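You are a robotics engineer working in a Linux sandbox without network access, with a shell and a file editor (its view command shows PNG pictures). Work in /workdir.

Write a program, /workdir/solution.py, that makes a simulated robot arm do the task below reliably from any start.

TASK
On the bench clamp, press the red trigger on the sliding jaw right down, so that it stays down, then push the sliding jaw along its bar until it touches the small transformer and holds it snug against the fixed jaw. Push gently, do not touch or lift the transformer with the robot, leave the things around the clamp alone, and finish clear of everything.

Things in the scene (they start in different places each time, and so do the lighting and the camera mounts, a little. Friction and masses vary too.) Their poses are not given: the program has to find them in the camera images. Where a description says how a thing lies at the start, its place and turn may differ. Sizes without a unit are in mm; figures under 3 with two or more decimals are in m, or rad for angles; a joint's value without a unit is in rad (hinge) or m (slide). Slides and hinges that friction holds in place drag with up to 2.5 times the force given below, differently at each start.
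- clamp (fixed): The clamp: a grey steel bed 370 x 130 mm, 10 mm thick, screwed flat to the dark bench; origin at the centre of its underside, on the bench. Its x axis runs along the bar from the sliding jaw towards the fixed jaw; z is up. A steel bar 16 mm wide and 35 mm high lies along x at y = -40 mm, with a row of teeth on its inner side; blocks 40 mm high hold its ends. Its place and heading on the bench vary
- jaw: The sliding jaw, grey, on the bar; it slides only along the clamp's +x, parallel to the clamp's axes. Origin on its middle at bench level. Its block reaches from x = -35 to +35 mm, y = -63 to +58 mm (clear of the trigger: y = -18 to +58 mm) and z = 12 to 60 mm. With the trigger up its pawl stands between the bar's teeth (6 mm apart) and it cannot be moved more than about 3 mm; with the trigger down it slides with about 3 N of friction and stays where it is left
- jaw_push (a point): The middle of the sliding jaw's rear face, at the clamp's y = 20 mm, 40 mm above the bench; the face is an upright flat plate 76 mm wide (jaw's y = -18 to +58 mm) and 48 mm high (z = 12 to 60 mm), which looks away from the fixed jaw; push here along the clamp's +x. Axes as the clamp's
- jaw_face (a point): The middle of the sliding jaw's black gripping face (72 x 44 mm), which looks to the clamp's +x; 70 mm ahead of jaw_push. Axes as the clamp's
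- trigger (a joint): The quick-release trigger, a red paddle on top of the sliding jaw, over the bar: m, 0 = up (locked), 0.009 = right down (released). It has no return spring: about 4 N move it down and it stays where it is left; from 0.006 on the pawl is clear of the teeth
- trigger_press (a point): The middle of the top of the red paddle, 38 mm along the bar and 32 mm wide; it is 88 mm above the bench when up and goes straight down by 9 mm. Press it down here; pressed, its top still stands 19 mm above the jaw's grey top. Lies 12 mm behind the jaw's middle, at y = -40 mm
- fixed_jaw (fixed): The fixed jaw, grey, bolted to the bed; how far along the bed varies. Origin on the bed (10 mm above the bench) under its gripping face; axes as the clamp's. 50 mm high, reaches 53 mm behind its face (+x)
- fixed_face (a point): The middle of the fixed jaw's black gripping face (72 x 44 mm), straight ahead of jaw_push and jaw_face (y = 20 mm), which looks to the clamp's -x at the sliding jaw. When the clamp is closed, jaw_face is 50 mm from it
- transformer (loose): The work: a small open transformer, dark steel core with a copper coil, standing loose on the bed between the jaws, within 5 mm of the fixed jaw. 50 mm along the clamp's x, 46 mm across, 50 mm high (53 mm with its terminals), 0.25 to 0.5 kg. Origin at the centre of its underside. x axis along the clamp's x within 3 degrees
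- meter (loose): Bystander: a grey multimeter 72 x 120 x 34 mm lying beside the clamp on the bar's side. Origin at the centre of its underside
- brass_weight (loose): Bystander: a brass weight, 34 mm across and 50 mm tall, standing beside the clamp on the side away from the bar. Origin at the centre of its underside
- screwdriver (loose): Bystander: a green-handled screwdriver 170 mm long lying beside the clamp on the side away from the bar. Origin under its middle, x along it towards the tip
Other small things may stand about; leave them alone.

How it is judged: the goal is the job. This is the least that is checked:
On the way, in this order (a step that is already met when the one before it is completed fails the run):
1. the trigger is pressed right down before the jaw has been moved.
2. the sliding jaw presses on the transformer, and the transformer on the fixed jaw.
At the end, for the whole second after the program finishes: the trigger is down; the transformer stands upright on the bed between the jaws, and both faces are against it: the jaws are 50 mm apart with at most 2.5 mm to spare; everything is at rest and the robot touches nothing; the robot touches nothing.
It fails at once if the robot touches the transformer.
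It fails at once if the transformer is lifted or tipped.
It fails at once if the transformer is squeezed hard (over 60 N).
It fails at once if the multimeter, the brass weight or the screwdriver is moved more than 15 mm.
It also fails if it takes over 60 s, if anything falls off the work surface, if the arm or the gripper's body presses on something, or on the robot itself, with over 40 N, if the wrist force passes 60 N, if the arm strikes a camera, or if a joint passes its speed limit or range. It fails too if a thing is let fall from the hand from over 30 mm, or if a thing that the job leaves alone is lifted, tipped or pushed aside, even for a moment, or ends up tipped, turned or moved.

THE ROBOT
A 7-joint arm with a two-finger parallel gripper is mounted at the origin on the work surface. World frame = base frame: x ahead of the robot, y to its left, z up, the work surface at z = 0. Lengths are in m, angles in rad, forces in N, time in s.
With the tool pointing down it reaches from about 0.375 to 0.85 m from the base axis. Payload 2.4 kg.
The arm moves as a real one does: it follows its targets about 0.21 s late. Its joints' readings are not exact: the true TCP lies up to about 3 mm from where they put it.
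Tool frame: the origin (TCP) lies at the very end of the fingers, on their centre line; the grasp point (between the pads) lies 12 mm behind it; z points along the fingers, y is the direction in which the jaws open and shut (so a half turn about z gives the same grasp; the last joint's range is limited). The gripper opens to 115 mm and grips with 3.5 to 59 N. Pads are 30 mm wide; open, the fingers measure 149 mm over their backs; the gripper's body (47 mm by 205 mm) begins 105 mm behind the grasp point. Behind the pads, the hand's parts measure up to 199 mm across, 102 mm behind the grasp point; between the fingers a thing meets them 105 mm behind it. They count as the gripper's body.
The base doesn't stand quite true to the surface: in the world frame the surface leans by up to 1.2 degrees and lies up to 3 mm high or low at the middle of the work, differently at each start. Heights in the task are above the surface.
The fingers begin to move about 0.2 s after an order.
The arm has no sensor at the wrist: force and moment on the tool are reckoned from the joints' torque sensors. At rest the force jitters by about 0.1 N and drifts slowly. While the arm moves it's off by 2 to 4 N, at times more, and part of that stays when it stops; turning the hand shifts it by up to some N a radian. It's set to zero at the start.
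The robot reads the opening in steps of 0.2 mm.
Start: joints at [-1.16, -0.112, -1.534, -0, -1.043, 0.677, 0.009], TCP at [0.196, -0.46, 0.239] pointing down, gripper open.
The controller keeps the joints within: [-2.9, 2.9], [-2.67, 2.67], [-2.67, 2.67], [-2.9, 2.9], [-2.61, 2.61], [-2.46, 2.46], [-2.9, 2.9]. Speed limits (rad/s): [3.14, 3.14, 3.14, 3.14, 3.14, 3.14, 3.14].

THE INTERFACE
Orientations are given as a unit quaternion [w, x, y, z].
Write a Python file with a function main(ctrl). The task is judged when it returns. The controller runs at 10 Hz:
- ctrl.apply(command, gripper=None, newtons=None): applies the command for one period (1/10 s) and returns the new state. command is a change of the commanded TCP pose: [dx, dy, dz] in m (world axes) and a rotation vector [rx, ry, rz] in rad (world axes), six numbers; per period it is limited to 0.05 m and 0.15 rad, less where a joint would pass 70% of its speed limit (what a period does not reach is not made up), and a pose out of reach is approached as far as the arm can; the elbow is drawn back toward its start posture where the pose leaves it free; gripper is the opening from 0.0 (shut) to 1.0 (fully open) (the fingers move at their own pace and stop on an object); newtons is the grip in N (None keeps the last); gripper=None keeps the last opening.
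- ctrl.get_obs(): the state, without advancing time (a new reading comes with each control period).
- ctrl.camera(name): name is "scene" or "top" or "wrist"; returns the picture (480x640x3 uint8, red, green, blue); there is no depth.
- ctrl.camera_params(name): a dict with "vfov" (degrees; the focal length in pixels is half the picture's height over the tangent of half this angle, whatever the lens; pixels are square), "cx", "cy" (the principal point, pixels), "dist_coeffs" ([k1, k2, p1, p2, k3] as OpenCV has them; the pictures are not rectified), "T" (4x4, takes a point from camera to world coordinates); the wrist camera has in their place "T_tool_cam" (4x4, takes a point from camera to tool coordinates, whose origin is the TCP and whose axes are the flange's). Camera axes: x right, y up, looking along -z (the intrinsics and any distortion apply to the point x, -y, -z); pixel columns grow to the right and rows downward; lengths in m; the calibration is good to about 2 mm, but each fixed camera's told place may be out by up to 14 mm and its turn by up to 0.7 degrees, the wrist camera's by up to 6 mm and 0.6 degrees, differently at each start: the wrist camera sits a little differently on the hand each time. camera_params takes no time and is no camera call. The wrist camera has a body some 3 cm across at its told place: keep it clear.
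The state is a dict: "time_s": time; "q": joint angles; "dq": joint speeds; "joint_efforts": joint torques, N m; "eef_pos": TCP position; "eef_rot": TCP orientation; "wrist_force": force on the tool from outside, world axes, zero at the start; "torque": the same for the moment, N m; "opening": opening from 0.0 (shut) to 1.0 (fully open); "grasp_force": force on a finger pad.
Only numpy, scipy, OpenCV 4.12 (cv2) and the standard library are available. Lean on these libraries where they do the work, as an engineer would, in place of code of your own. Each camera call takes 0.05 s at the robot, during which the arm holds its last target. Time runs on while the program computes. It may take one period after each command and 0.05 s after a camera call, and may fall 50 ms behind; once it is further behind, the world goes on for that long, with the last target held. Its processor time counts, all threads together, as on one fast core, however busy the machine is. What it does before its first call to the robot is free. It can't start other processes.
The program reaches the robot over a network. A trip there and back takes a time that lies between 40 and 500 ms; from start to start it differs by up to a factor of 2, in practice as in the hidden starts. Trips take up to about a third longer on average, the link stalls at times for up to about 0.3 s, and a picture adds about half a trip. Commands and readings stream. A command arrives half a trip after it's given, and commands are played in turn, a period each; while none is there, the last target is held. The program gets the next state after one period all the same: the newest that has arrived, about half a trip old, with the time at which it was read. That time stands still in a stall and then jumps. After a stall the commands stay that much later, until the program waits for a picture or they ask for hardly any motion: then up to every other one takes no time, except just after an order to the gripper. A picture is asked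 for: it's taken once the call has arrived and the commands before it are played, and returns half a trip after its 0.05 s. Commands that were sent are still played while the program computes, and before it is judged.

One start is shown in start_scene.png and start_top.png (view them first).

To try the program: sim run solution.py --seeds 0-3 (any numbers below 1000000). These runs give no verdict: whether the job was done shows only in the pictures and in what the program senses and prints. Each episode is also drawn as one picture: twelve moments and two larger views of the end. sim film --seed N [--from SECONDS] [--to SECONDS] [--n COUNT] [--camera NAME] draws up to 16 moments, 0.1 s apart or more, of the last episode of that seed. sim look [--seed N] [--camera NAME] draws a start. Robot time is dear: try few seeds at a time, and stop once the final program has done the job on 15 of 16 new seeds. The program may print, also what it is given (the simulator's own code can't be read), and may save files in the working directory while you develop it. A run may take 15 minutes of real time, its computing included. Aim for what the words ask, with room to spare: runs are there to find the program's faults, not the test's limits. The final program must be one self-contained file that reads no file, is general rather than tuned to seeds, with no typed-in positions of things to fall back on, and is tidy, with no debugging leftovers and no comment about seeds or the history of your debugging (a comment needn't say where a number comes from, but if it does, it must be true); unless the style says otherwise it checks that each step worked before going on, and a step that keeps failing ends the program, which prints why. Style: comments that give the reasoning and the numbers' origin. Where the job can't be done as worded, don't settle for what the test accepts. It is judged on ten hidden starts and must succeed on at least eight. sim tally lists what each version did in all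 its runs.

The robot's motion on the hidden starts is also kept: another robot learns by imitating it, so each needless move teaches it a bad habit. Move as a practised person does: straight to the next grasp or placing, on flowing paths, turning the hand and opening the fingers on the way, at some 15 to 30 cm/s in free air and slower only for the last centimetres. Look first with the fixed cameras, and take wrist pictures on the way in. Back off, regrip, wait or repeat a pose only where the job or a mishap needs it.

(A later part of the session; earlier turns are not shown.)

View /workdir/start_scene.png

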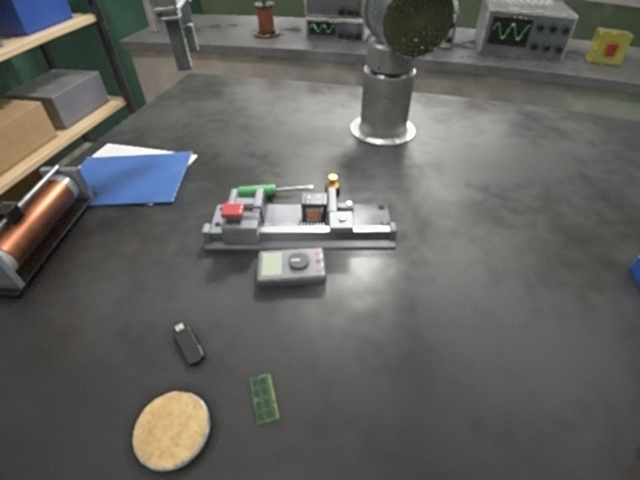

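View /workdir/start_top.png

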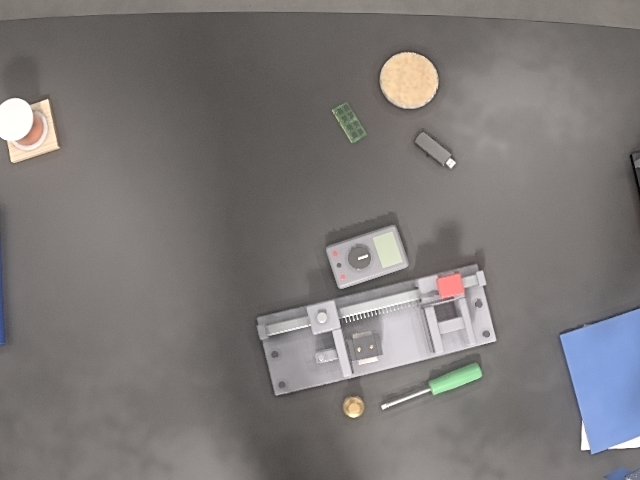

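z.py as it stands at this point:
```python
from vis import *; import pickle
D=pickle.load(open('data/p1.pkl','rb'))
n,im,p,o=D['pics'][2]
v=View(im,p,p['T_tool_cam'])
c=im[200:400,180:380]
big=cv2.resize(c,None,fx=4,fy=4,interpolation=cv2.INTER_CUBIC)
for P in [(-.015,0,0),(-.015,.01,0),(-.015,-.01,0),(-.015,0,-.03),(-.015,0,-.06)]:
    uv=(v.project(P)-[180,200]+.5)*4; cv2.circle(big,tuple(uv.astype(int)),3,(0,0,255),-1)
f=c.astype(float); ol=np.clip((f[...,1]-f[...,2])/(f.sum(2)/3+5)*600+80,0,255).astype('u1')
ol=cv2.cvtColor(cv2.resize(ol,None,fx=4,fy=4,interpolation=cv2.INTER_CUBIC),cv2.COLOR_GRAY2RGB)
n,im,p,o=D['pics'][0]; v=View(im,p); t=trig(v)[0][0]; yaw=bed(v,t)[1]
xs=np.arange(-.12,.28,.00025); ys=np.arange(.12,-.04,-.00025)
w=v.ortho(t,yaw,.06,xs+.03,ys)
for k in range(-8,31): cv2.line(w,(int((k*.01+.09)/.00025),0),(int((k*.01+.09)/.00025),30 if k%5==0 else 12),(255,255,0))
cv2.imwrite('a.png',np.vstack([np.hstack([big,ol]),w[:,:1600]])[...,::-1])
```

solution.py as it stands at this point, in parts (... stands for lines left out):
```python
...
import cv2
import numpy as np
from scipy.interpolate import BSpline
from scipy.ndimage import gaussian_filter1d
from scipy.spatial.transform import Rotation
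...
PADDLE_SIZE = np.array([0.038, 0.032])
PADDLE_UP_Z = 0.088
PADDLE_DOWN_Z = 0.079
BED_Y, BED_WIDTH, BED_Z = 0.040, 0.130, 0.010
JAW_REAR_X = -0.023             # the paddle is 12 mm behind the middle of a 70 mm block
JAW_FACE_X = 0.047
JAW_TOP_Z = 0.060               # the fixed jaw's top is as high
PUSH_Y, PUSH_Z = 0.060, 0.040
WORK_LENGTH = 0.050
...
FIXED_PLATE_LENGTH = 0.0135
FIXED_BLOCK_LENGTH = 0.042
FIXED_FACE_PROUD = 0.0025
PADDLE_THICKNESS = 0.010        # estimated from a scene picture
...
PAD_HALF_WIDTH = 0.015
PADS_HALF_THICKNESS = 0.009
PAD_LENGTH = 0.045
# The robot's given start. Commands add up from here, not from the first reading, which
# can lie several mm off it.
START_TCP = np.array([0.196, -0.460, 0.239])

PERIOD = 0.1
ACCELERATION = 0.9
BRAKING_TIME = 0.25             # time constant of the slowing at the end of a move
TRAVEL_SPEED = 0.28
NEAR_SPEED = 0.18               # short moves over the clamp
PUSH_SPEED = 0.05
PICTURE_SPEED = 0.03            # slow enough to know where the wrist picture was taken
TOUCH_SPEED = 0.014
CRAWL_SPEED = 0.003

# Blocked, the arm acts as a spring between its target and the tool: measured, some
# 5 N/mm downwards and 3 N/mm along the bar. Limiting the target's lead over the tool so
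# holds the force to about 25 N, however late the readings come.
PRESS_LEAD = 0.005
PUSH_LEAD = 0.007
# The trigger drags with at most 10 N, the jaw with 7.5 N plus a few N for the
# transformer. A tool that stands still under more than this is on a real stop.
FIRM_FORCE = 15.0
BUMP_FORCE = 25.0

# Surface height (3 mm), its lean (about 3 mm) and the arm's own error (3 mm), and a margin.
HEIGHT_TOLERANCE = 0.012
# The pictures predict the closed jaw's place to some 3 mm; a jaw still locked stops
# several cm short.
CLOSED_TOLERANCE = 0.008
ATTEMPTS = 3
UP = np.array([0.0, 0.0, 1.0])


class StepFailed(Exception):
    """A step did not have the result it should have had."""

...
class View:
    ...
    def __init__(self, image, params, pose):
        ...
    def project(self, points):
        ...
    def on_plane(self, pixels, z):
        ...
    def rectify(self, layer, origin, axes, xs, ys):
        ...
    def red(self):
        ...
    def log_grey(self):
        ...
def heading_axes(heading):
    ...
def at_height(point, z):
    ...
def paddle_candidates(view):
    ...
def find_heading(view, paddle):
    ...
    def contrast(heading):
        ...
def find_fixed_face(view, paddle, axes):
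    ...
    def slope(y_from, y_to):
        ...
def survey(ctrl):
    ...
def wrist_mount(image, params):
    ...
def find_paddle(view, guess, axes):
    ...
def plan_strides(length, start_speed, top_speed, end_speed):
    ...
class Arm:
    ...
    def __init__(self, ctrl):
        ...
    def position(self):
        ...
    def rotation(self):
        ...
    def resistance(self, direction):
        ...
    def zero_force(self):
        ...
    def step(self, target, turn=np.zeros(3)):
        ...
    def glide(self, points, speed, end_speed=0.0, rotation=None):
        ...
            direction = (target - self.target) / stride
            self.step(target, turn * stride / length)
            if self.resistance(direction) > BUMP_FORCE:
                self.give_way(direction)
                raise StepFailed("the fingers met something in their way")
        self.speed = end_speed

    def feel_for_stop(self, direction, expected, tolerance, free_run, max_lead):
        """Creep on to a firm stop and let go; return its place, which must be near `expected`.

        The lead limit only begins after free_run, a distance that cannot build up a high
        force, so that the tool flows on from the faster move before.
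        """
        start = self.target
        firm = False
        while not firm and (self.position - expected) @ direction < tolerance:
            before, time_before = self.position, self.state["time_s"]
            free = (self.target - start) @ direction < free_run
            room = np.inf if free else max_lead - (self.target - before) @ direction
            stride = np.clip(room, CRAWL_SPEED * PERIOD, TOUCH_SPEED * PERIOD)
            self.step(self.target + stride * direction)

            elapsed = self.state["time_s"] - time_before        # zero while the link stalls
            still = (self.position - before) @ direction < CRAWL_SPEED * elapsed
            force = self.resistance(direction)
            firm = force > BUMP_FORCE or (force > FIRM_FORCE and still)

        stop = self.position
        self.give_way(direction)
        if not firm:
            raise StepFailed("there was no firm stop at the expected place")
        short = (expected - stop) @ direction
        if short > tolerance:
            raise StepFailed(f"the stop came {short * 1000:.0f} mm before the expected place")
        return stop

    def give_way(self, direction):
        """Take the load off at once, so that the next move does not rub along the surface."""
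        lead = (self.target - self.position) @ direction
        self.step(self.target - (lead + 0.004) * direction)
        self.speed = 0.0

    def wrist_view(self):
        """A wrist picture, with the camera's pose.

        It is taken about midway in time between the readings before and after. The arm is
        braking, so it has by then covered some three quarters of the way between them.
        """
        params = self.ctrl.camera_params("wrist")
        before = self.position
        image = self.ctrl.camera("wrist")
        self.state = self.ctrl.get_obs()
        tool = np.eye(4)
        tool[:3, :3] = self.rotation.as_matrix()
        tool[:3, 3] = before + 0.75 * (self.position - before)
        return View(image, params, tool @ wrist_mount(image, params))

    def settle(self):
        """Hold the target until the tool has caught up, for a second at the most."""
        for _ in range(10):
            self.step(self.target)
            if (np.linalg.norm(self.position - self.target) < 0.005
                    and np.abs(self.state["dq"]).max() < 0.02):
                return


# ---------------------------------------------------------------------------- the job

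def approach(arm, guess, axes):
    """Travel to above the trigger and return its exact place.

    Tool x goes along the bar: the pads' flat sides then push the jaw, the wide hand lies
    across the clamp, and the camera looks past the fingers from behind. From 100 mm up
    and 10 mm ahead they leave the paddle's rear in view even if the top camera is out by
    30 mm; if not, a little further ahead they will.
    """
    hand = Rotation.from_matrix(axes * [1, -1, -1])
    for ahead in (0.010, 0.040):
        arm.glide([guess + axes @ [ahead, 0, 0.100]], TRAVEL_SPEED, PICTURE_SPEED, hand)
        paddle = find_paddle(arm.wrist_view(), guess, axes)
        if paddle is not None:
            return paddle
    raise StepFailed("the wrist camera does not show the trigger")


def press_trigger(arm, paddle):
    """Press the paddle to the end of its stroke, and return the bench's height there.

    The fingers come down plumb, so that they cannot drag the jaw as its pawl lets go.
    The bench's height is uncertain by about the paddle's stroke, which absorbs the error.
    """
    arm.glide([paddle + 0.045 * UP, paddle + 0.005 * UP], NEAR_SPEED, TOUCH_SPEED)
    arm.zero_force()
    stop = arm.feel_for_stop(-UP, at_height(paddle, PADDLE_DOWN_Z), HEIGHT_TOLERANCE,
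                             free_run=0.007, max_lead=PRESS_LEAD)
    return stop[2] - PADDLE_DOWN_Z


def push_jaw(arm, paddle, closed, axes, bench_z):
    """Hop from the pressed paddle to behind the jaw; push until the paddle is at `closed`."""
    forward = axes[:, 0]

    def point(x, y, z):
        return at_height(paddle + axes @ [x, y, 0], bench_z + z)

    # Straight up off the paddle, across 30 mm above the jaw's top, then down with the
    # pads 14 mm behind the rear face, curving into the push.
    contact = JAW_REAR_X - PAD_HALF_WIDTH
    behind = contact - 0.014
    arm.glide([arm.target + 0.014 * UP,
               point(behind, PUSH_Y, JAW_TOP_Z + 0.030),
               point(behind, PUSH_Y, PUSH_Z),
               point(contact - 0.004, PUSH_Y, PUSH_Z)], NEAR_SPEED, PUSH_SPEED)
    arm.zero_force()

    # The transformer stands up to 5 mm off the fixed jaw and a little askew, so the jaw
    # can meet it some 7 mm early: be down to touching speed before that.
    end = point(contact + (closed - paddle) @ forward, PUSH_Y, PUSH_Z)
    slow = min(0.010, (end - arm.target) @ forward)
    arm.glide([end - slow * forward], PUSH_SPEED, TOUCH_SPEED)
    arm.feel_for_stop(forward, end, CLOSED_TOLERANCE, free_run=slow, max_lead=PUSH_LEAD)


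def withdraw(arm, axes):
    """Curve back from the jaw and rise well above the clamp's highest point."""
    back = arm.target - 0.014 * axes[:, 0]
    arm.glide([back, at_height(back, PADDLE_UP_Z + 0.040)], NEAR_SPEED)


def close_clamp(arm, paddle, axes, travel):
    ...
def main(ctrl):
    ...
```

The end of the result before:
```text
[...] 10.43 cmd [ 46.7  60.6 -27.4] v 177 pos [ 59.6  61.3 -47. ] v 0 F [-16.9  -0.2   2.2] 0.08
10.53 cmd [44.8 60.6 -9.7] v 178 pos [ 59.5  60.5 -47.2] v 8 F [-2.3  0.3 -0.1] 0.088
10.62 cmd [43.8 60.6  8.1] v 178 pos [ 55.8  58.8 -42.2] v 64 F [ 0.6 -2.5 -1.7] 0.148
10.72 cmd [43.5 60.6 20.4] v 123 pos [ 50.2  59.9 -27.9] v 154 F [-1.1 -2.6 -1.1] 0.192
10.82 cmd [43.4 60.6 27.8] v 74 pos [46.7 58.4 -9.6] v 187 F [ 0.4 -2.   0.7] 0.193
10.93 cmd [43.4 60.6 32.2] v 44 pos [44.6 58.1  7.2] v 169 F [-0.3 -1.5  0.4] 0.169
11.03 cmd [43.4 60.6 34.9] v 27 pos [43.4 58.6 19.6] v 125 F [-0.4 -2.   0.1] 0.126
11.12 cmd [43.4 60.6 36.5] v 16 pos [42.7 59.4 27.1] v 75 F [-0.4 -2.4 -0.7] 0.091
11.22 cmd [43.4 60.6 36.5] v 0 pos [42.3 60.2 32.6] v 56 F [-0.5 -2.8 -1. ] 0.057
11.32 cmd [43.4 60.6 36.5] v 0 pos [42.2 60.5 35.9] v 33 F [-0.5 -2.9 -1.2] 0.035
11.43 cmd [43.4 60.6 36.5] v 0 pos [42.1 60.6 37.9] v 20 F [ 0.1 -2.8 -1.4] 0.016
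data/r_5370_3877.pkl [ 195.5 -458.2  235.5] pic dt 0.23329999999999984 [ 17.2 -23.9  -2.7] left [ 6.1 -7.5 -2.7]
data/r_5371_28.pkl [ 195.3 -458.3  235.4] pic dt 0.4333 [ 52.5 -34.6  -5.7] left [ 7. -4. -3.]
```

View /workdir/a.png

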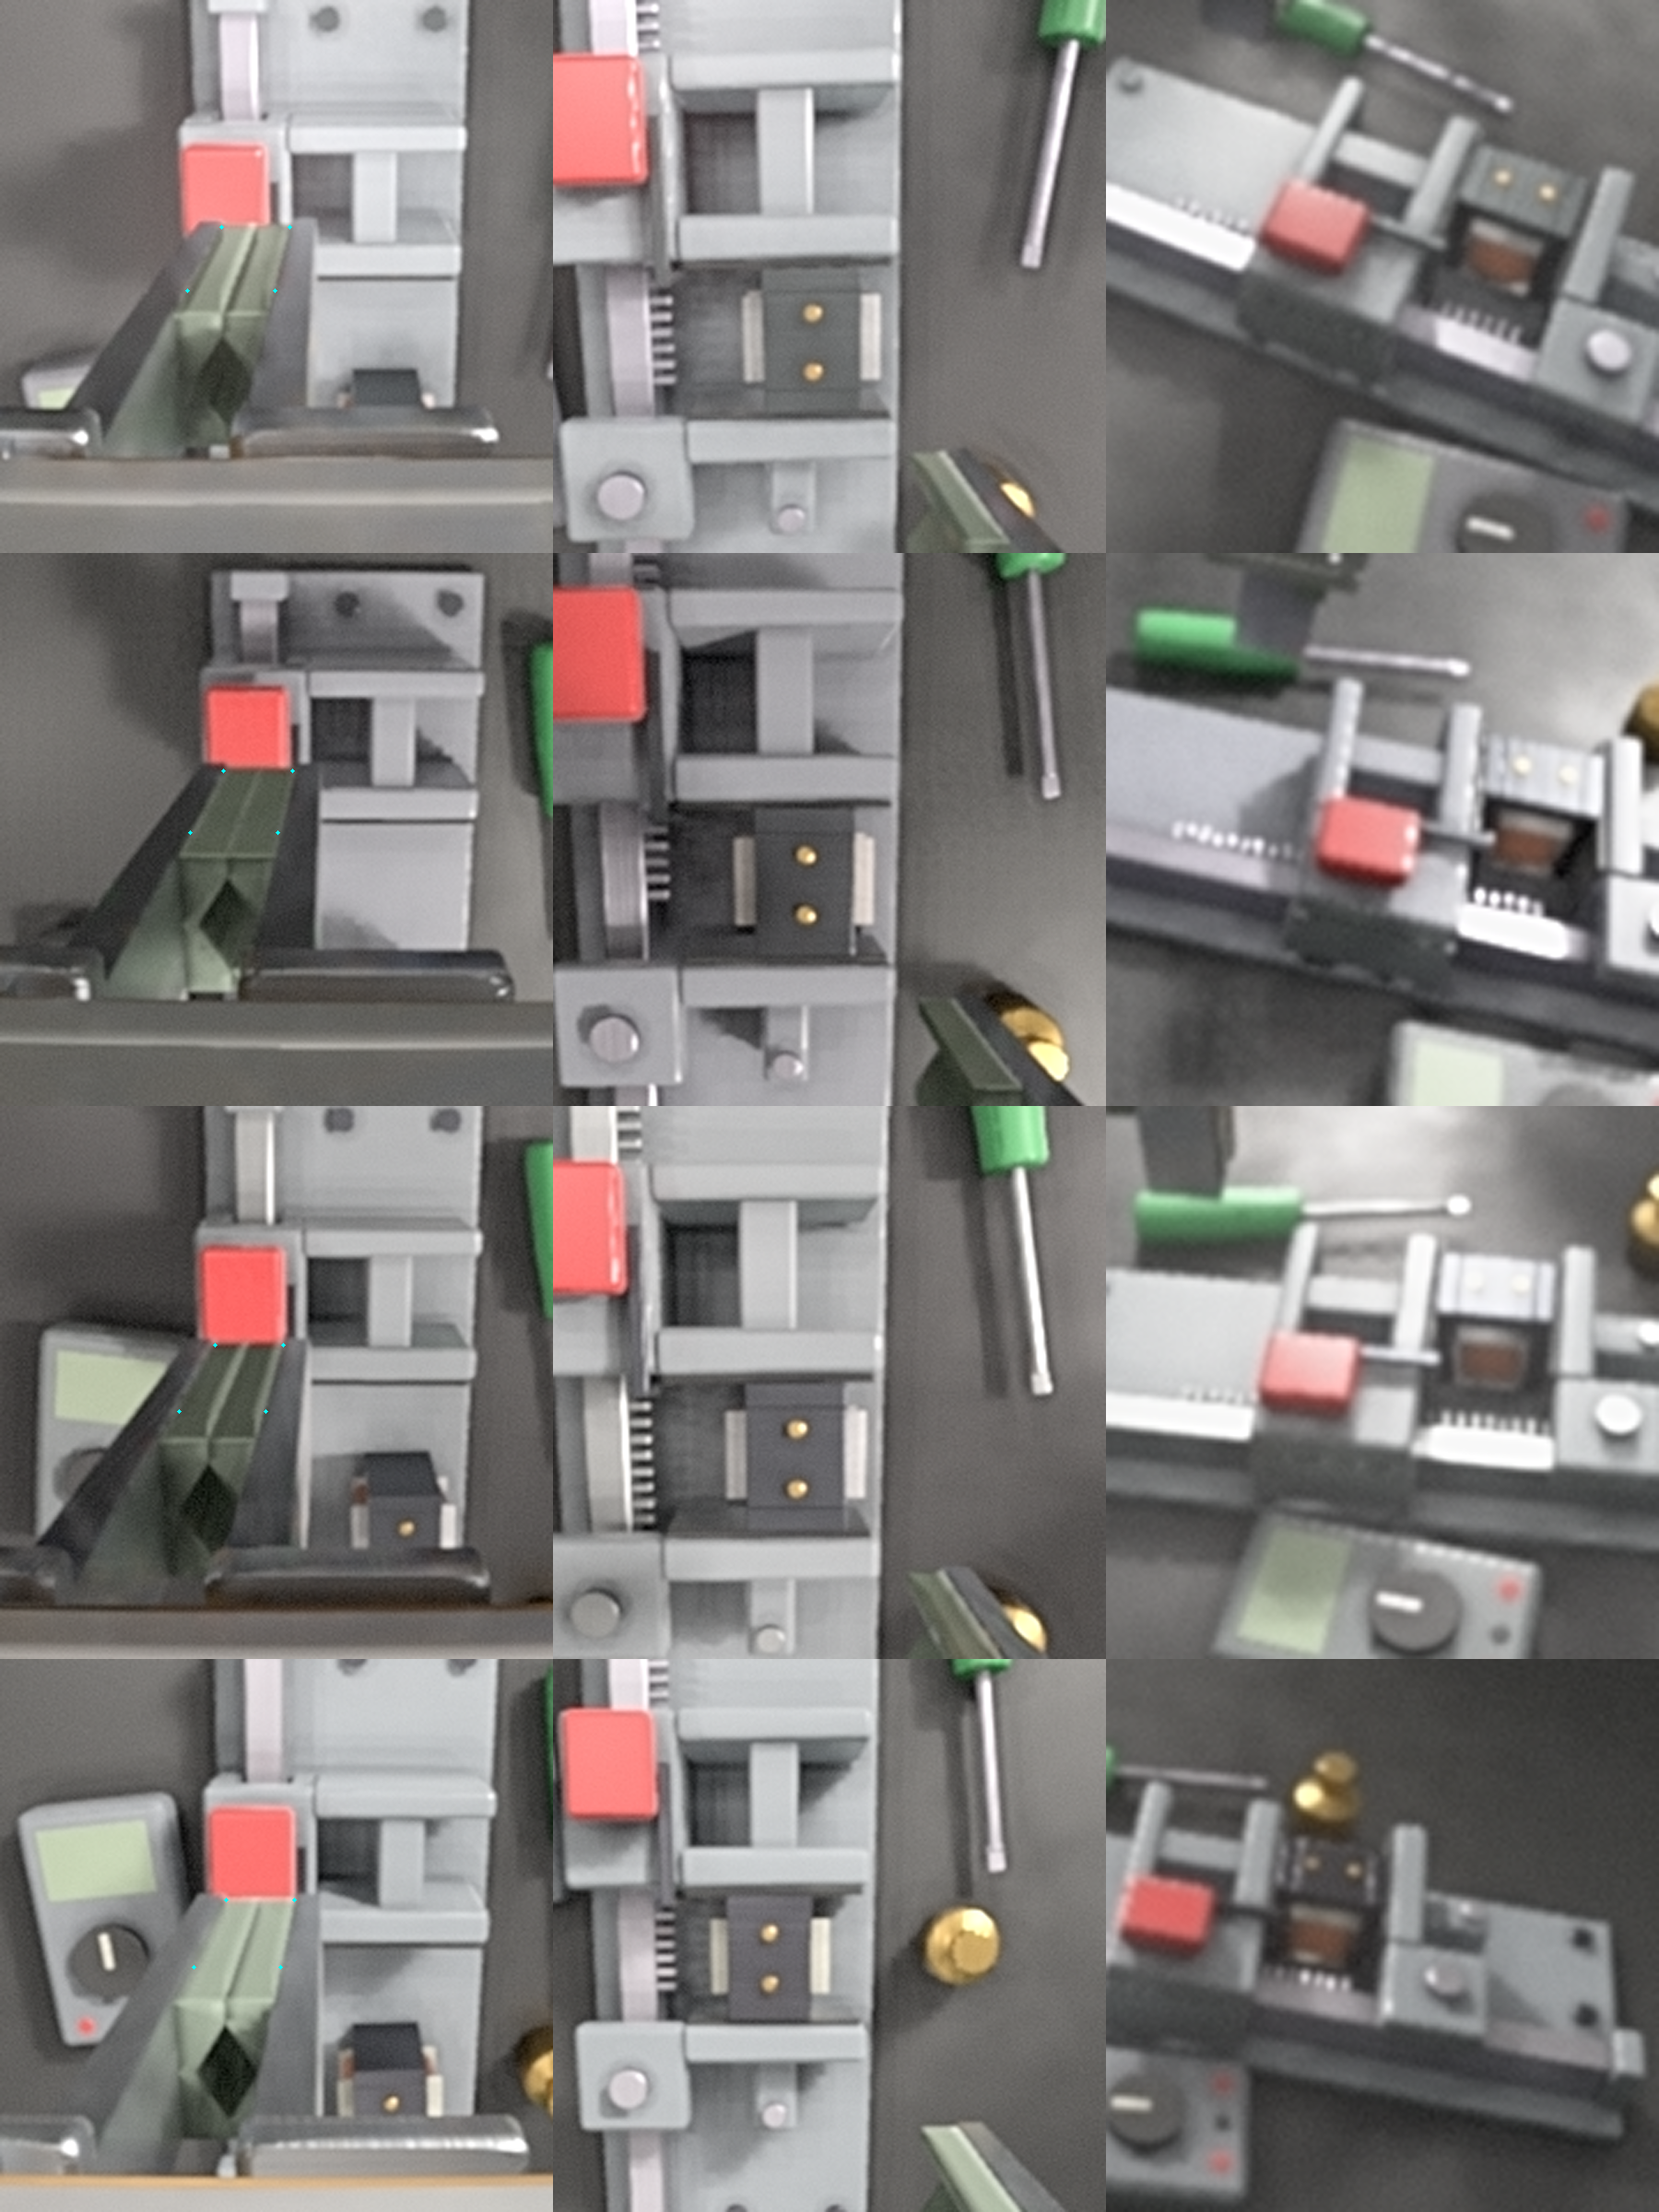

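```bash
cd /workdir; python3 - <<'E'
s=open('solution.py').read()
def rep(a,b):
    global s
    assert s.count(a)==1,a
    s=s.replace(a,b)
a=s.index("    def wrist_view"); b=s.index("    def settle")
s=s[:a]+'''    def wrist_view(self):
        """A wrist picture, with the camera's pose from the reading that comes back with it.

        That reading is about 0.1 s younger than the picture, so the arm should be moving
        slowly and along the line of sight.
        """
        params = self.ctrl.camera_params("wrist")
        image = self.ctrl.camera("wrist")
        self.state = self.ctrl.get_obs()
        tool = np.eye(4)
        tool[:3, :3], tool[:3, 3] = self.rotation.as_matrix(), self.position
        return View(image, params, tool @ wrist_mount(image, params))

'''+s[b:]
a=s.index("def approach"); b=s.index("        paddle = find_paddle(arm")
s=s[:a]+'''def approach(arm, guess, axes):
    """Arc over and down towards the trigger, look on the way down, and return its place.

    Tool x goes along the bar: the pads' flat sides then push the jaw, the wide hand lies
    across the clamp, and the camera looks past the fingers from behind. From 85 mm up
    and 5 mm ahead they leave the paddle's rear in view even if the top camera is out by
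    25 mm; if not, a little further ahead they will.
    """
    hand = Rotation.from_matrix(axes * [1, -1, -1])
    for ahead in (0.005, 0.035):
        look = guess + axes @ [ahead, 0, 0.085]
        corner = at_height(look, arm.target[2])
        arm.glide([(arm.target + corner) / 2, corner, look], TRAVEL_SPEED, PICTURE_SPEED, hand)
'''+s[b:]
rep("PICTURE_SPEED = 0.03            # slow enough to know where the wrist picture was taken","PICTURE_SPEED = 0.05")
rep("TRAVEL_SPEED = 0.28","TRAVEL_SPEED = 0.27")
rep('''# Surface height (3 mm), its lean (about 3 mm) and the arm's own error (3 mm), and a margin.
HEIGHT_TOLERANCE = 0.012
# The pictures predict the closed jaw's place to some 3 mm; a jaw still locked stops
# several cm short.
CLOSED_TOLERANCE = 0.008
''','''# How (early, late) a stop may come. For the trigger: the surface's height (3 mm), its lean
# (about 3 mm), the arm's own error (3 mm) and a margin; the jaw's top is 19 mm lower.
# For the jaw the pictures are good to some 3 mm: early means it has jammed, whereas
# pushing on does no harm while there is no resistance.
PRESS_WINDOW = (0.012, 0.012)
PUSH_WINDOW = (0.008, 0.025)
''')
rep("direction, expected, tolerance, free_run","direction, expected, window, free_run")
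rep('''        start = self.target
        firm = False
''','''        early, late = window
        start = self.target
        firm = False
''')
rep("@ direction < tolerance:","@ direction < late:")
rep("short > tolerance","short > early")
rep("HEIGHT_TOLERANCE","PRESS_WINDOW"); rep("CLOSED_TOLERANCE","PUSH_WINDOW")
rep("(lead + 0.004)","(lead + 0.007)")
rep("arm.target + 0.014 * UP","arm.target + 0.012 * UP")
rep("arm.target - 0.014 * axes","arm.target - 0.012 * axes")
rep("[paddle + 0.045 * UP,","[paddle + 0.050 * UP,")
open('solution.py','w').write(s)
E
cat solution.py wrap.py > dev.py; sim run dev.py --seeds 6,8,9,10; python3 ana.py 4 1 | awk 'NR<75 || /^data/'
```

View /workdir/a.png

```text
seed 6: ran (13.56 s, 0.06 s of it while the program computed)
  peaks (forces smoothed over 0.04 s; joint_speed as a share of its limit): {'wrist_N': 23.11, 'joint_speed': 0.26}
  printed:
    stop err mm [-0.3 -0.   4.3] -4.3 F 20.5 creep steps 15 t 5.4417
    stop err mm [-2.3  0.7 -1.1] 0.6 F 18.4 creep steps 15 t 9.0333
    Done: the trigger is down and the jaw is firm against the transformer.
    end 10.2417
    mount [-5.7  0.5 -0. ] top err [  1.  -11.2   0. ] travel 0.05800000000000005
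seed 8: ran (13.4 s, 0.05 s of it while the program computed)
  peaks (forces smoothed over 0.04 s; joint_speed as a share of its limit): {'wrist_N': 20.64, 'joint_speed': 0.22}
  printed:
    stop err mm [-0.3 -0.2  1.2] -1.2 F 20.0 creep steps 16 t 5.475
    stop err mm [-0.3  1.2 -0.2] 1.2 F 19.7 creep steps 15 t 8.975
    Done: the trigger is down and the jaw is firm against the transformer.
    end 10.175
    mount [-5.7 -2.6 -0. ] top err [ 5.  -6.2  0. ] travel 0.05600000000000005
seed 9: ran (13.26 s)
  peaks (forces smoothed over 0.04 s; joint_speed as a share of its limit): {'wrist_N': 22.35, 'joint_speed': 0.26}
  printed:
    stop err mm [-0.3 -0.2  1.4] -1.4 F 19.7 creep steps 17 t 5.275
    stop err mm [-0.3  2.1 -0.4] 2.1 F 20.4 creep steps 16 t 8.775
    Done: the trigger is down and the jaw is firm against the transformer.
    end 9.975
    mount [-3.8  1.1 -0. ] top err [-10.5   9.5   0. ] travel 0.051500000000000046
seed 10: ran (13.79 s)
  peaks (forces smoothed over 0.04 s; joint_speed as a share of its limit): {'wrist_N': 23.39, 'joint_speed': 0.28}
  printed:
    stop err mm [-0.2 -0.1  2.6] -2.6 F 21.3 creep steps 18 t 5.425
    stop err mm [-1.8  0.4 -1.3] 0.0 F 19.6 creep steps 16 t 9.125
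    Done: the trigger is down and the jaw is firm against the transformer.
    end 10.4167
    mount [-5.7 -5.   0. ] top err [-6.5 -7.   0. ] travel 0.06250000000000006
seed 6 drawn, picture: /workdir/pics/film_13_6.png
seed 8 drawn, picture: /workdir/pics/film_13_8.png
seed 9 drawn, picture: /workdir/pics/film_13_9.png
seed 10 drawn, picture: /workdir/pics/film_13_10.png
4 run
data/r_8569_7077.pkl [ 193.7 -454.5  230. ] pic dt 0.3833000000000002 [ 22.6 -30.6 -42. ] left [  7.4   0.  -18. ]
data/r_8568_7386.pkl [ 195.3 -458.3  235.4] pic dt 0.4333 [ 61.4 -41.3 -46.2] left [  5.3  -2.1 -16.4]
0.31 cmd [-464.7  326.6  147.4] v 90 pos [-472.2  331.6  147.5] v 1 F [ 0. -0. -0.] 0.002
0.42 cmd [-449.8  316.6  147.4] v 180 pos [-472.2  331.6  147.5] v 0 F [ 0.2 -0.1 -0.1] 0.001
0.52 cmd [-427.4  301.7  147.4] v 269 pos [-471.6  330.7  148. ] v 12 F [-0.9  1.1 -0.8] 0.156
0.62 cmd [-405.   286.7  147.4] v 269 pos [-466.1  324.2  151. ] v 90 F [-2.4  0.5  1.7] 0.339
0.72 cmd [-382.6  271.7  147.4] v 269 pos [-451.2  314.4  151.3] v 179 F [-1.8  1.5  0.6] 0.528
0.81 cmd [-360.2  256.7  147.4] v 269 pos [-433.8  302.2  151.8] v 212 F [-1.7  1.5  0.8] 0.637
0.91 cmd [-337.9  241.7  147.4] v 269 pos [-412.8  287.6  152.3] v 256 F [-1.1  0.8  0. ] 0.703
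0.95 cmd [-315.5  226.8  147.4] v 269 pos [-403.6  281.4  152.5] v 110 F [-1.3  1.5 -0.1] 0.724
0.95 cmd [-293.1  211.8  147.4] v 269 pos [-403.6  281.4  152.5] v 0 F [-1.3  1.5 -0.1] 0.724
1.22 cmd [-270.7  196.8  147.4] v 269 pos [-350.7  246.2  153.2] v 636 F [-0.4  0.9  1.7] 0.353
1.3 cmd [-248.3  181.8  147.4] v 269 pos [-344.6  242.3  153. ] v 72 F [0.3 0.8 1.3] 0.197
1.42 cmd [-225.9  166.9  147.4] v 269 pos [-337.3  238.7  151.4] v 83 F [-2.6  2.4  1.2] 0.458
1.52 cmd [-203.5  151.9  147.4] v 269 pos [-321.6  228.   151.2] v 190 F [-1.5  2.4  1. ] 0.653
1.6 cmd [-181.1  136.9  147.4] v 269 pos [-305.4  216.6  151.5] v 198 F [-1.4  1.3  0.9] 0.741
1.71 cmd [-158.7  121.9  147.4] v 269 pos [-282.2  200.9  151.7] v 280 F [-2.4  0.2 -0.8] 0.796
1.81 cmd [-136.3  107.   147.4] v 269 pos [-260.2  186.   151.7] v 266 F [-1.7  1.5 -1.1] 0.812
1.92 cmd [-113.9   92.   147.4] v 269 pos [-235.5  171.   151.6] v 289 F [-0.8  1.3 -0.5] 0.817
2.01 cmd [-91.5  77.  146.8] v 269 pos [-214.2  159.1  150.8] v 244 F [-1.7  0.9 -0.8] 0.813
2.1 cmd [-69.2  62.1 144.6] v 269 pos [-194.   145.1  150.3] v 246 F [-0.8  1.3 -0.4] 0.804
2.21 cmd [-47.2  47.3 140. ] v 269 pos [-170.1  128.6  150.5] v 290 F [-0.8  1.4 -0.4] 0.785
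2.32 cmd [-25.9  33.1 131.9] v 269 pos [-146.   112.6  150.4] v 290 F [-1.5  0.6 -0. ] 0.763
2.42 cmd [ -7.   20.5 117.5] v 268 pos [-123.7   97.6  150.3] v 268 F [-1.3  0.8 -0.2] 0.743
2.52 cmd [  2.7  14.  100.8] v 204 pos [-101.5   82.7  149.5] v 268 F [-1.9 -0.7 -0.1] 0.717
2.61 cmd [ 5.3 12.2 88.8] v 123 pos [-81.1  69.  147.7] v 246 F [-1.5 -0.2  0.4] 0.693
2.7 cmd [ 5.7 12.  81.4] v 74 pos [-61.   55.4 144.1] v 246 F [-0.6 -0.4  1.6] 0.66
3.24 cmd [ 4.4  8.2 68.2] v 139 pos [ 2.2 14.  89.3] v 933 F [-0.8 -1.7  0.6] 0.064
3.35 cmd [ 3.1  4.6 50.8] v 178 pos [ 2.9 12.2 87. ] v 30 F [-1.5 -1.4  0.9] 0.032
3.45 cmd [ 2.2  2.2 33.1] v 178 pos [ 2.9  8.9 83.4] v 49 F [-1.5 -1.5  2.1] 0.101
3.55 cmd [ 1.9  1.2 19.4] v 138 pos [ 3.1  6.5 71.3] v 123 F [-1.3 -2.   1.7] 0.17
3.64 cmd [ 1.7  0.9 11.2] v 83 pos [ 3.2  5.1 56. ] v 155 F [-1.7 -1.2  0.4] 0.182
3.73 cmd [1.7 0.8 6.2] v 50 pos [ 2.7  3.8 40.6] v 154 F [-0.8 -0.3  0.7] 0.166
3.84 cmd [1.7 0.7 3.2] v 30 pos [ 1.6  2.8 26.1] v 146 F [-1.5 -0.5 -0.4] 0.128
3.95 cmd [1.7 0.7 1.4] v 18 pos [ 0.7  1.6 16.8] v 94 F [-0.3 -0.6 -0.8] 0.089
4.04 cmd [1.7 0.7 0. ] v 14 pos [ 0.3  0.9 11.9] v 50 F [-0.4 -0.5 -0.3] 0.061
4.14 cmd [ 1.7  0.7 -1.4] v 14 pos [0.  0.4 8.3] v 36 F [-0.4 -0.7  0.2] 0.038
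4.25 cmd [ 1.7  0.7 -2.8] v 14 pos [-0.1  0.2  5.8] v 25 F [-0.6 -1.   0.2] 0.024
4.35 cmd [ 1.7  0.7 -4.2] v 14 pos [-0.1  0.2  4.4] v 14 F [-0.3 -0.1  5.5] 0.01
4.44 cmd [ 1.7  0.7 -5.6] v 14 pos [-0.1  0.2  3.9] v 5 F [-0.6  0.7  6.7] 0.02
4.55 cmd [ 1.7  0.7 -7. ] v 14 pos [-0.1  0.2  2.1] v 18 F [-0.8  0.3  6.4] 0.015
4.65 cmd [ 1.7  0.7 -7.3] v 3 pos [-0.1  0.2  0.7] v 14 F [-1.   0.5  6.5] 0.017
4.74 cmd [ 1.7  0.7 -7.9] v 6 pos [-0.1  0.2 -0.6] v 13 F [-1.   0.6  6.4] 0.017
4.85 cmd [ 1.7  0.7 -9.2] v 13 pos [-0.1  0.3 -1.9] v 13 F [-0.8  0.6  6.1] 0.011
4.95 cmd [  1.7   0.7 -10.5] v 13 pos [-0.1  0.3 -2.7] v 7 F [-0.8  0.8  6.1] 0.008
5.05 cmd [  1.7   0.7 -11.2] v 7 pos [-0.1  0.3 -3.4] v 8 F [-0.8  1.1  6.2] 0.013
5.15 cmd [  1.7   0.7 -12. ] v 8 pos [-0.1  0.3 -4.6] v 11 F [-0.9  1.   6. ] 0.013
5.25 cmd [  1.7   0.7 -13.1] v 11 pos [-0.   0.3 -4.7] v 1 F [-1.   2.3 11.7] 0.007
5.34 cmd [  1.7   0.7 -13.4] v 3 pos [-0.   0.3 -4.7] v 0 F [-0.8  3.2 15.4] 0.004
5.44 cmd [ 1.7  0.7 -1.2] v 122 pos [-0.   0.3 -4.7] v 1 F [-0.6  4.  19.7] 0.003
5.55 cmd [-1.6  4.5  5.3] v 82 pos [-0.   0.2 -4.8] v 0 F [-0.6  4.6 22.9] 0.001
5.64 cmd [-12.9  17.5   7.8] v 174 pos [-0.   0.2 -4.8] v 0 F [-0.6  4.6 22.8] 0.003
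5.75 cmd [-24.3  30.7   6.7] v 175 pos [-0.3  0.4 -4.4] v 5 F [ 1.4 -1.2 -0.3] 0.081
5.85 cmd [-35.6  43.7   3.5] v 175 pos [-5.4  4.9  1.4] v 89 F [-0.5 -1.2 -1.7] 0.288
5.94 cmd [-45.6  55.3  -4.7] v 174 pos [-13.2  13.4   7.7] v 132 F [-0.1 -2.1 -0.1] 0.354
6.05 cmd [-50.3  60.7 -20.2] v 171 pos [-24.6  27.3   8.6] v 180 F [ 1.  -1.4 -0.6] 0.342
6.15 cmd [-49.2  60.7 -36.2] v 160 pos [-35.3  38.9   6.1] v 160 F [ 0.8 -1.9  1. ] 0.363
6.24 cmd [-45.4  60.7 -45. ] v 95 pos [-43.6  48.   -0.5] v 140 F [ 0.5 -1.6  1.8] 0.34
6.35 cmd [-40.3  60.7 -47.2] v 56 pos [-49.   56.9 -14.2] v 172 F [-0.4 -0.6  1.3] 0.271
6.45 cmd [-35.4  60.7 -47.2] v 49 pos [-49.3  59.9 -26.4] v 126 F [-1.2  0.8  0.6] 0.169
6.55 cmd [-30.5  60.7 -47.2] v 49 pos [-49.1  59.6 -35.3] v 89 F [-2.2  0.4 -0. ] 0.092
6.65 cmd [-25.7  60.7 -47.2] v 49 pos [-44.7  60.7 -40.6] v 70 F [-1.7  0.3 -0.7] 0.096
6.75 cmd [-20.8  60.7 -47.2] v 49 pos [-39.6  60.  -42.3] v 54 F [-1.8 -0.4 -0.5] 0.115
6.85 cmd [-15.9  60.7 -47.2] v 49 pos [-35.7  59.8 -42.7] v 39 F [-5.4  0.1  1.6] 0.104
6.95 cmd [-11.   60.7 -47.2] v 49 pos [-30.1  59.7 -42.9] v 56 F [-4.4 -0.2  2.1] 0.106
7.04 cmd [ -6.1  60.7 -47.2] v 49 pos [-25.5  59.6 -43.3] v 46 F [-4.6  0.2  2.6] 0.105
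7.15 cmd [ -1.2  60.7 -47.2] v 49 pos [-19.9  59.6 -43.6] v 56 F [-5.1 -0.1  2.6] 0.101
7.25 cmd [  3.7  60.7 -47.2] v 49 pos [-14.9  59.5 -43.8] v 50 F [-5.  -0.5  3.1] 0.101
7.35 cmd [  7.8  60.7 -47.2] v 41 pos [-10.   59.5 -44. ] v 49 F [-5.1 -0.7  3.3] 0.101
7.44 cmd [ 10.2  60.7 -47.2] v 25 pos [ -5.5  59.6 -44.2] v 46 F [-5.3 -1.5  3.2] 0.1
7.55 cmd [ 11.7  60.7 -47.2] v 15 pos [  0.2  59.7 -44.5] v 56 F [-5.2 -2.2  2.9] 0.091
7.65 cmd [ 13.1  60.7 -47.2] v 14 pos [  4.3  59.9 -44.9] v 41 F [-4.9 -2.6  2.7] 0.067
7.75 cmd [ 14.5  60.7 -47.2] v 14 pos [  7.2  60.1 -45.1] v 29 F [-4.4 -2.8  2.3] 0.047
7.84 cmd [ 15.9  60.7 -47.2] v 14 pos [  8.9  60.5 -45.3] v 18 F [-4.2 -3.2  1.4] 0.037
data/r_8571_3168.pkl [ 195.3 -458.4  235.4] pic dt 0.2166999999999999 [ 11.8 -11.7 -22.9] left [  3.6  -1.7 -13.8]
data/r_8570_4845.pkl [ 193.7 -454.5  230. ] pic dt 0.3500000000000001 [ 32.1 -20.6 -39.6] left [  6.7  -0.7 -15.9]
```

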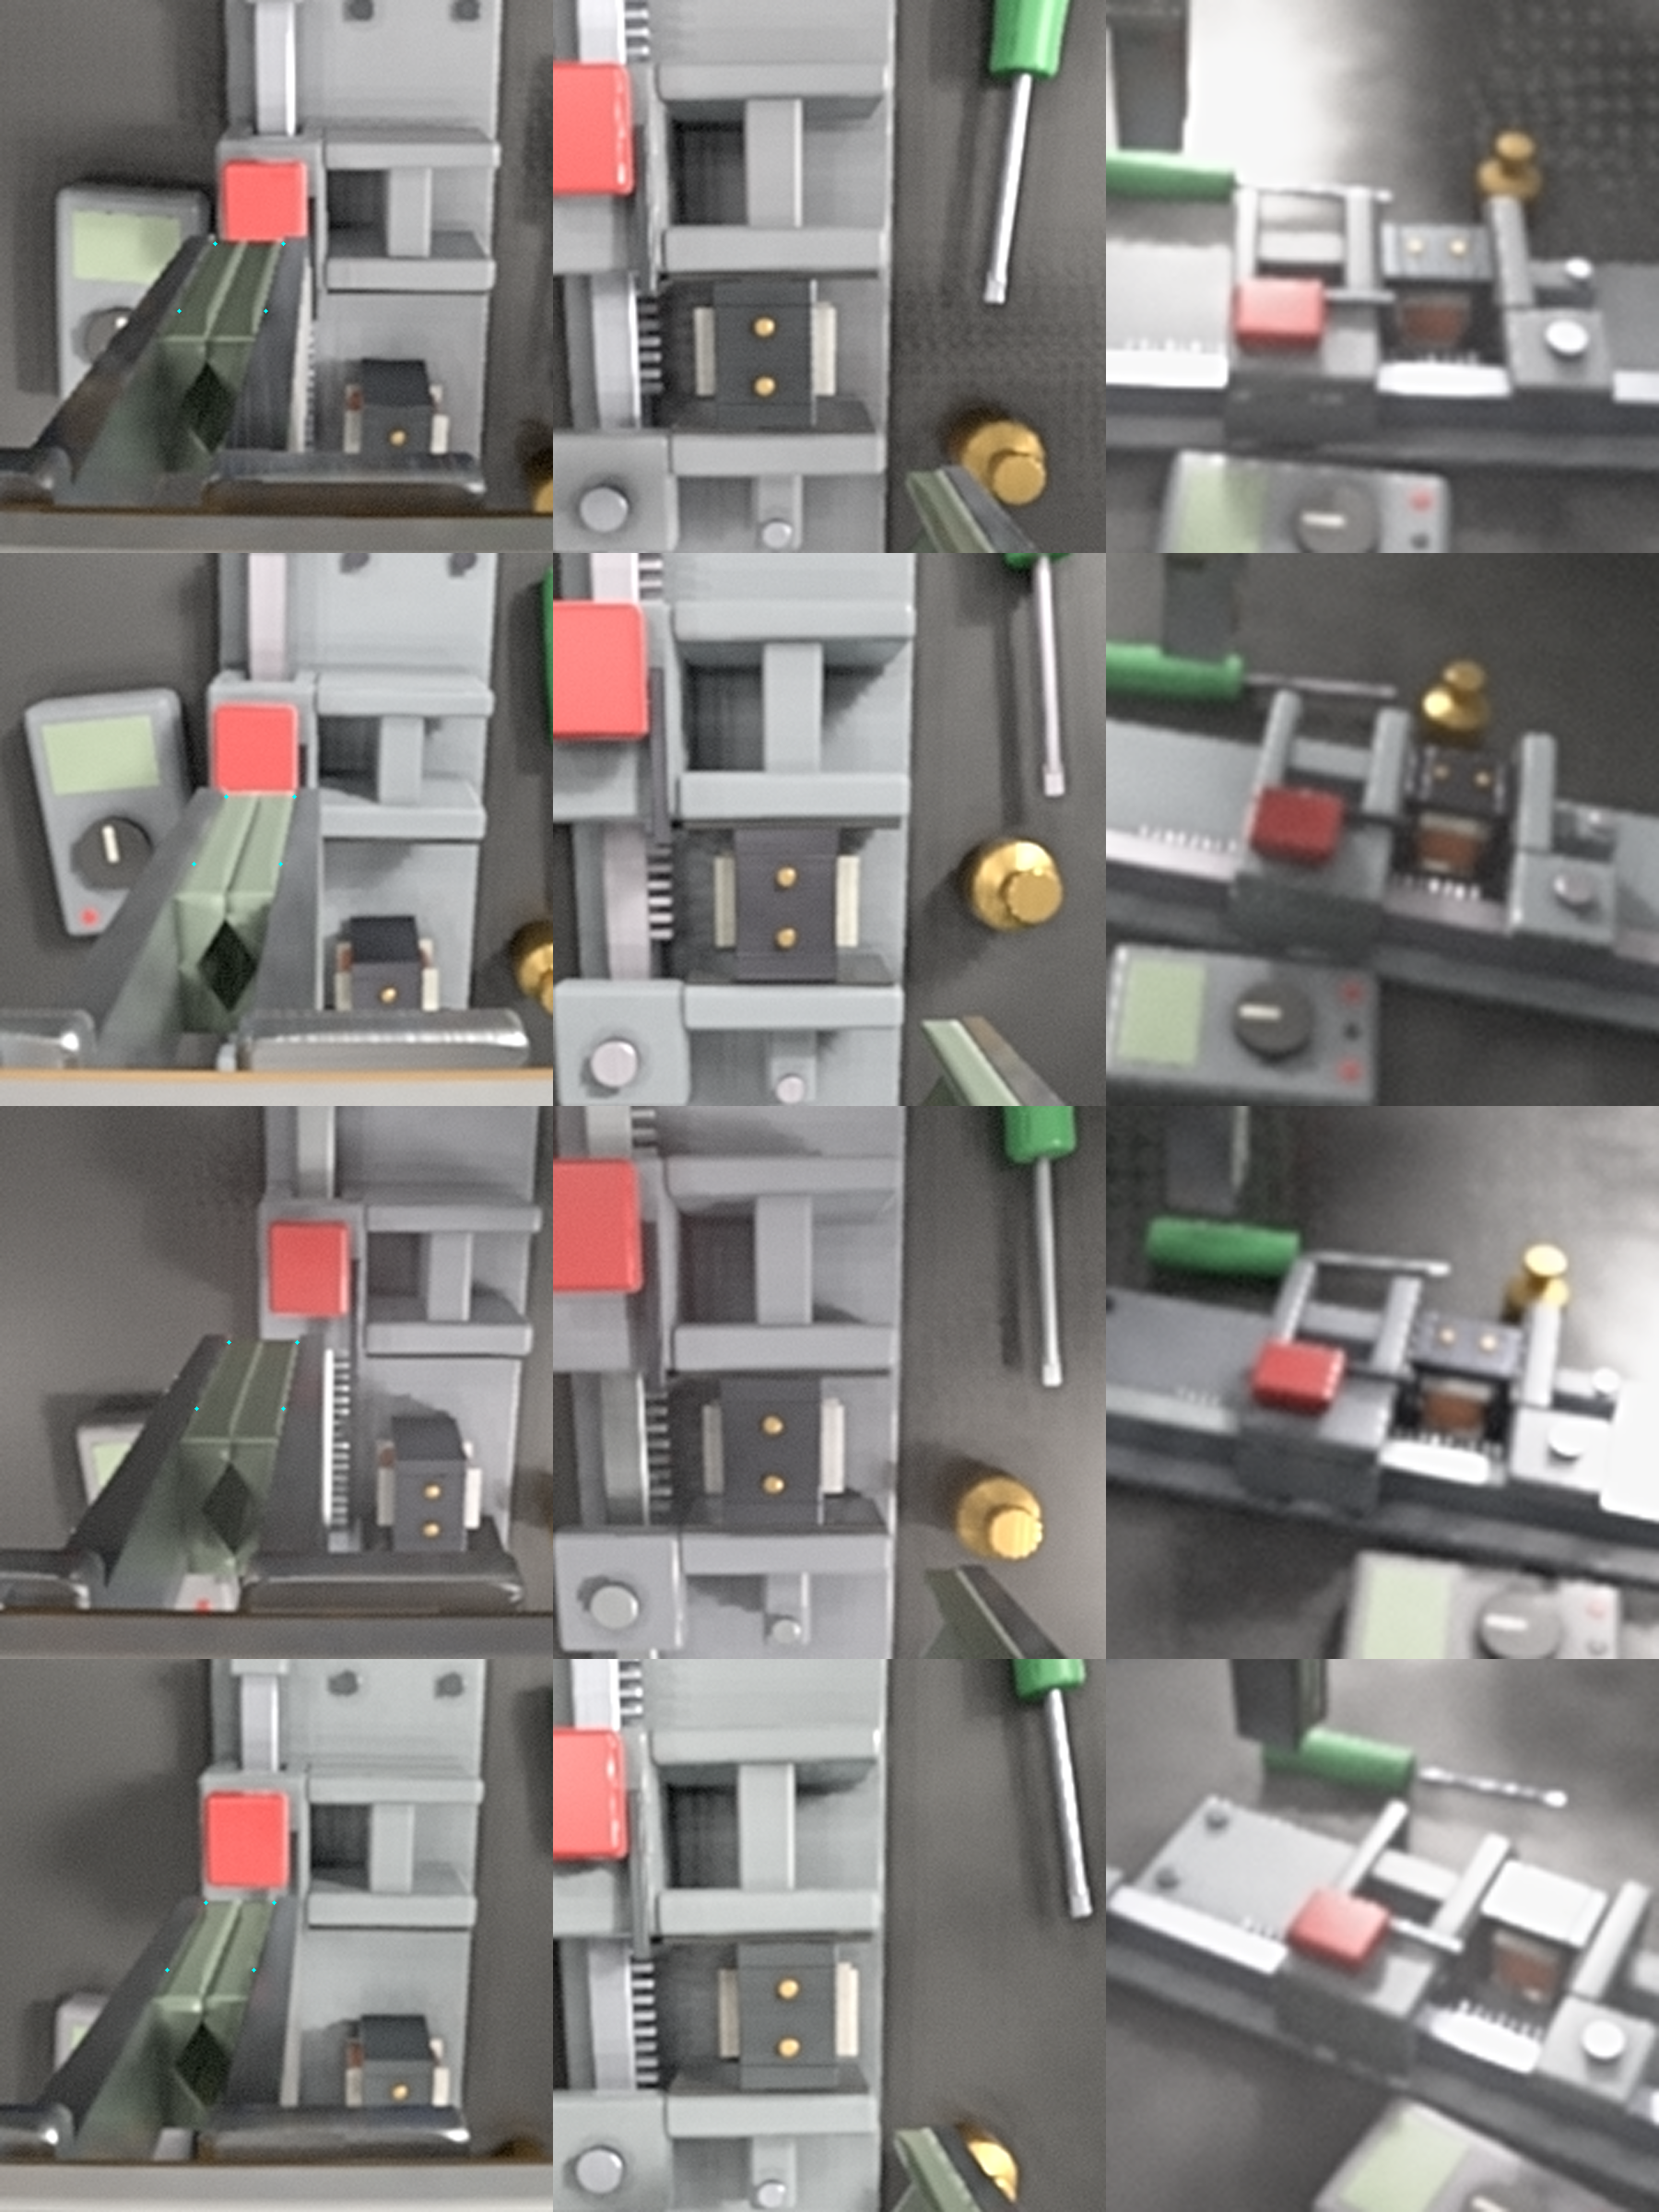

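```bash
cd /workdir; for s in $(seq 100 129); do sim look --seed $s --camera top; done | sed 's/picture: //' > looks.txt
cat > t2.py <<'E'
from solution import *; import pickle
p=pickle.load(open('data/p1.pkl','rb'))['pics'][0][2]
out=[]
for f in open('looks.txt').read().split():
    im=cv2.imread(f)[...,::-1].copy(); v=View(im,p,p['T']); c=list(paddle_candidates(v))
    if not c: print(f,'NONE'); continue
    sc,h=find_heading(v,c[0]); A=heading_axes(h); x=find_fixed_face(v,c[0],A)
    u=v.project(c[0][None])[0].astype(int)
    print(len(c),c[0][:2].round(3),round(sc,2),round(np.degrees(h),1),round(x-.097,4),im[u[1],u[0]])
    w=v.rectify(v.image,at_height(c[0],.06),A,np.arange(-.06,.26,.0008),np.arange(-.04,.12,.0008)).astype('u1')
    w[::3,int((x+.06)/.0008)]=(0,255,0); out.append(w)
while len(out)%5: out.append(out[0]*0)
cv2.imwrite('b.png',np.vstack([np.hstack(out[i:i+5]) for i in range(0,len(out),5)])[...,::-1])
E
python3 t2.py
(cat solution.py; cat <<'E'

_pt=press_trigger; _n=[0]
def press_trigger(arm,paddle):
    _n[0]+=1
    if _n[0]>1: return _pt(arm,paddle)
    arm.glide([paddle+.05*UP,paddle+.010*UP],NEAR_SPEED); return 0.0
E
cat wrap.py) > fault.py; sim run fault.py --seeds 11
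```

View /workdir/b.png

```text
1 [ 0.491 -0.012] 0.31 82.4 0.051 [255 138 137]
1 [0.699 0.009] 0.27 103.6 0.0615 [240 118 117]
2 [ 0.479 -0.156] 0.29 83.4 0.068 [254 150 148]
1 [ 0.652 -0.05 ] 0.32 100.0 0.065 [251 131 128]
1 [ 0.518 -0.084] 0.3 75.4 0.096 [254 132 131]
1 [ 0.663 -0.098] 0.27 88.2 0.1835 [237 124 122]
seed 11: ran (18.81 s, 0.09 s of it while the program computed)
  peaks (forces smoothed over 0.04 s; joint_speed as a share of its limit): {'wrist_N': 53.15, 'joint_speed': 0.32}
  printed:
    Attempt failed: the fingers met something in their way
    stop err mm [ 0.  -0.1 -2.1] 2.1 F 26.8 creep steps 18 t 9.75
    stop err mm [-0.6  0.4 -0.3] 0.2 F 17.0 creep steps 15 t 14.3417
    Done: the trigger is down and the jaw is firm against the transformer.
    end 15.55
    mount [-7.   1.6  0. ] top err [  7.5 -21.2   0. ] travel 0.11100000000000008
seed 11 drawn, picture: /workdir/pics/film_14_11.png
1 run
Traceback (most recent call last):
  File "/workdir/t2.py", line 11, in <module>
    w[::3,int((x+.06)/.0008)]=(0,255,0); out.append(w)
    ~^^^^^^^^^^^^^^^^^^^^^^^^
IndexError: index 425 is out of bounds for axis 1 with size 400
```

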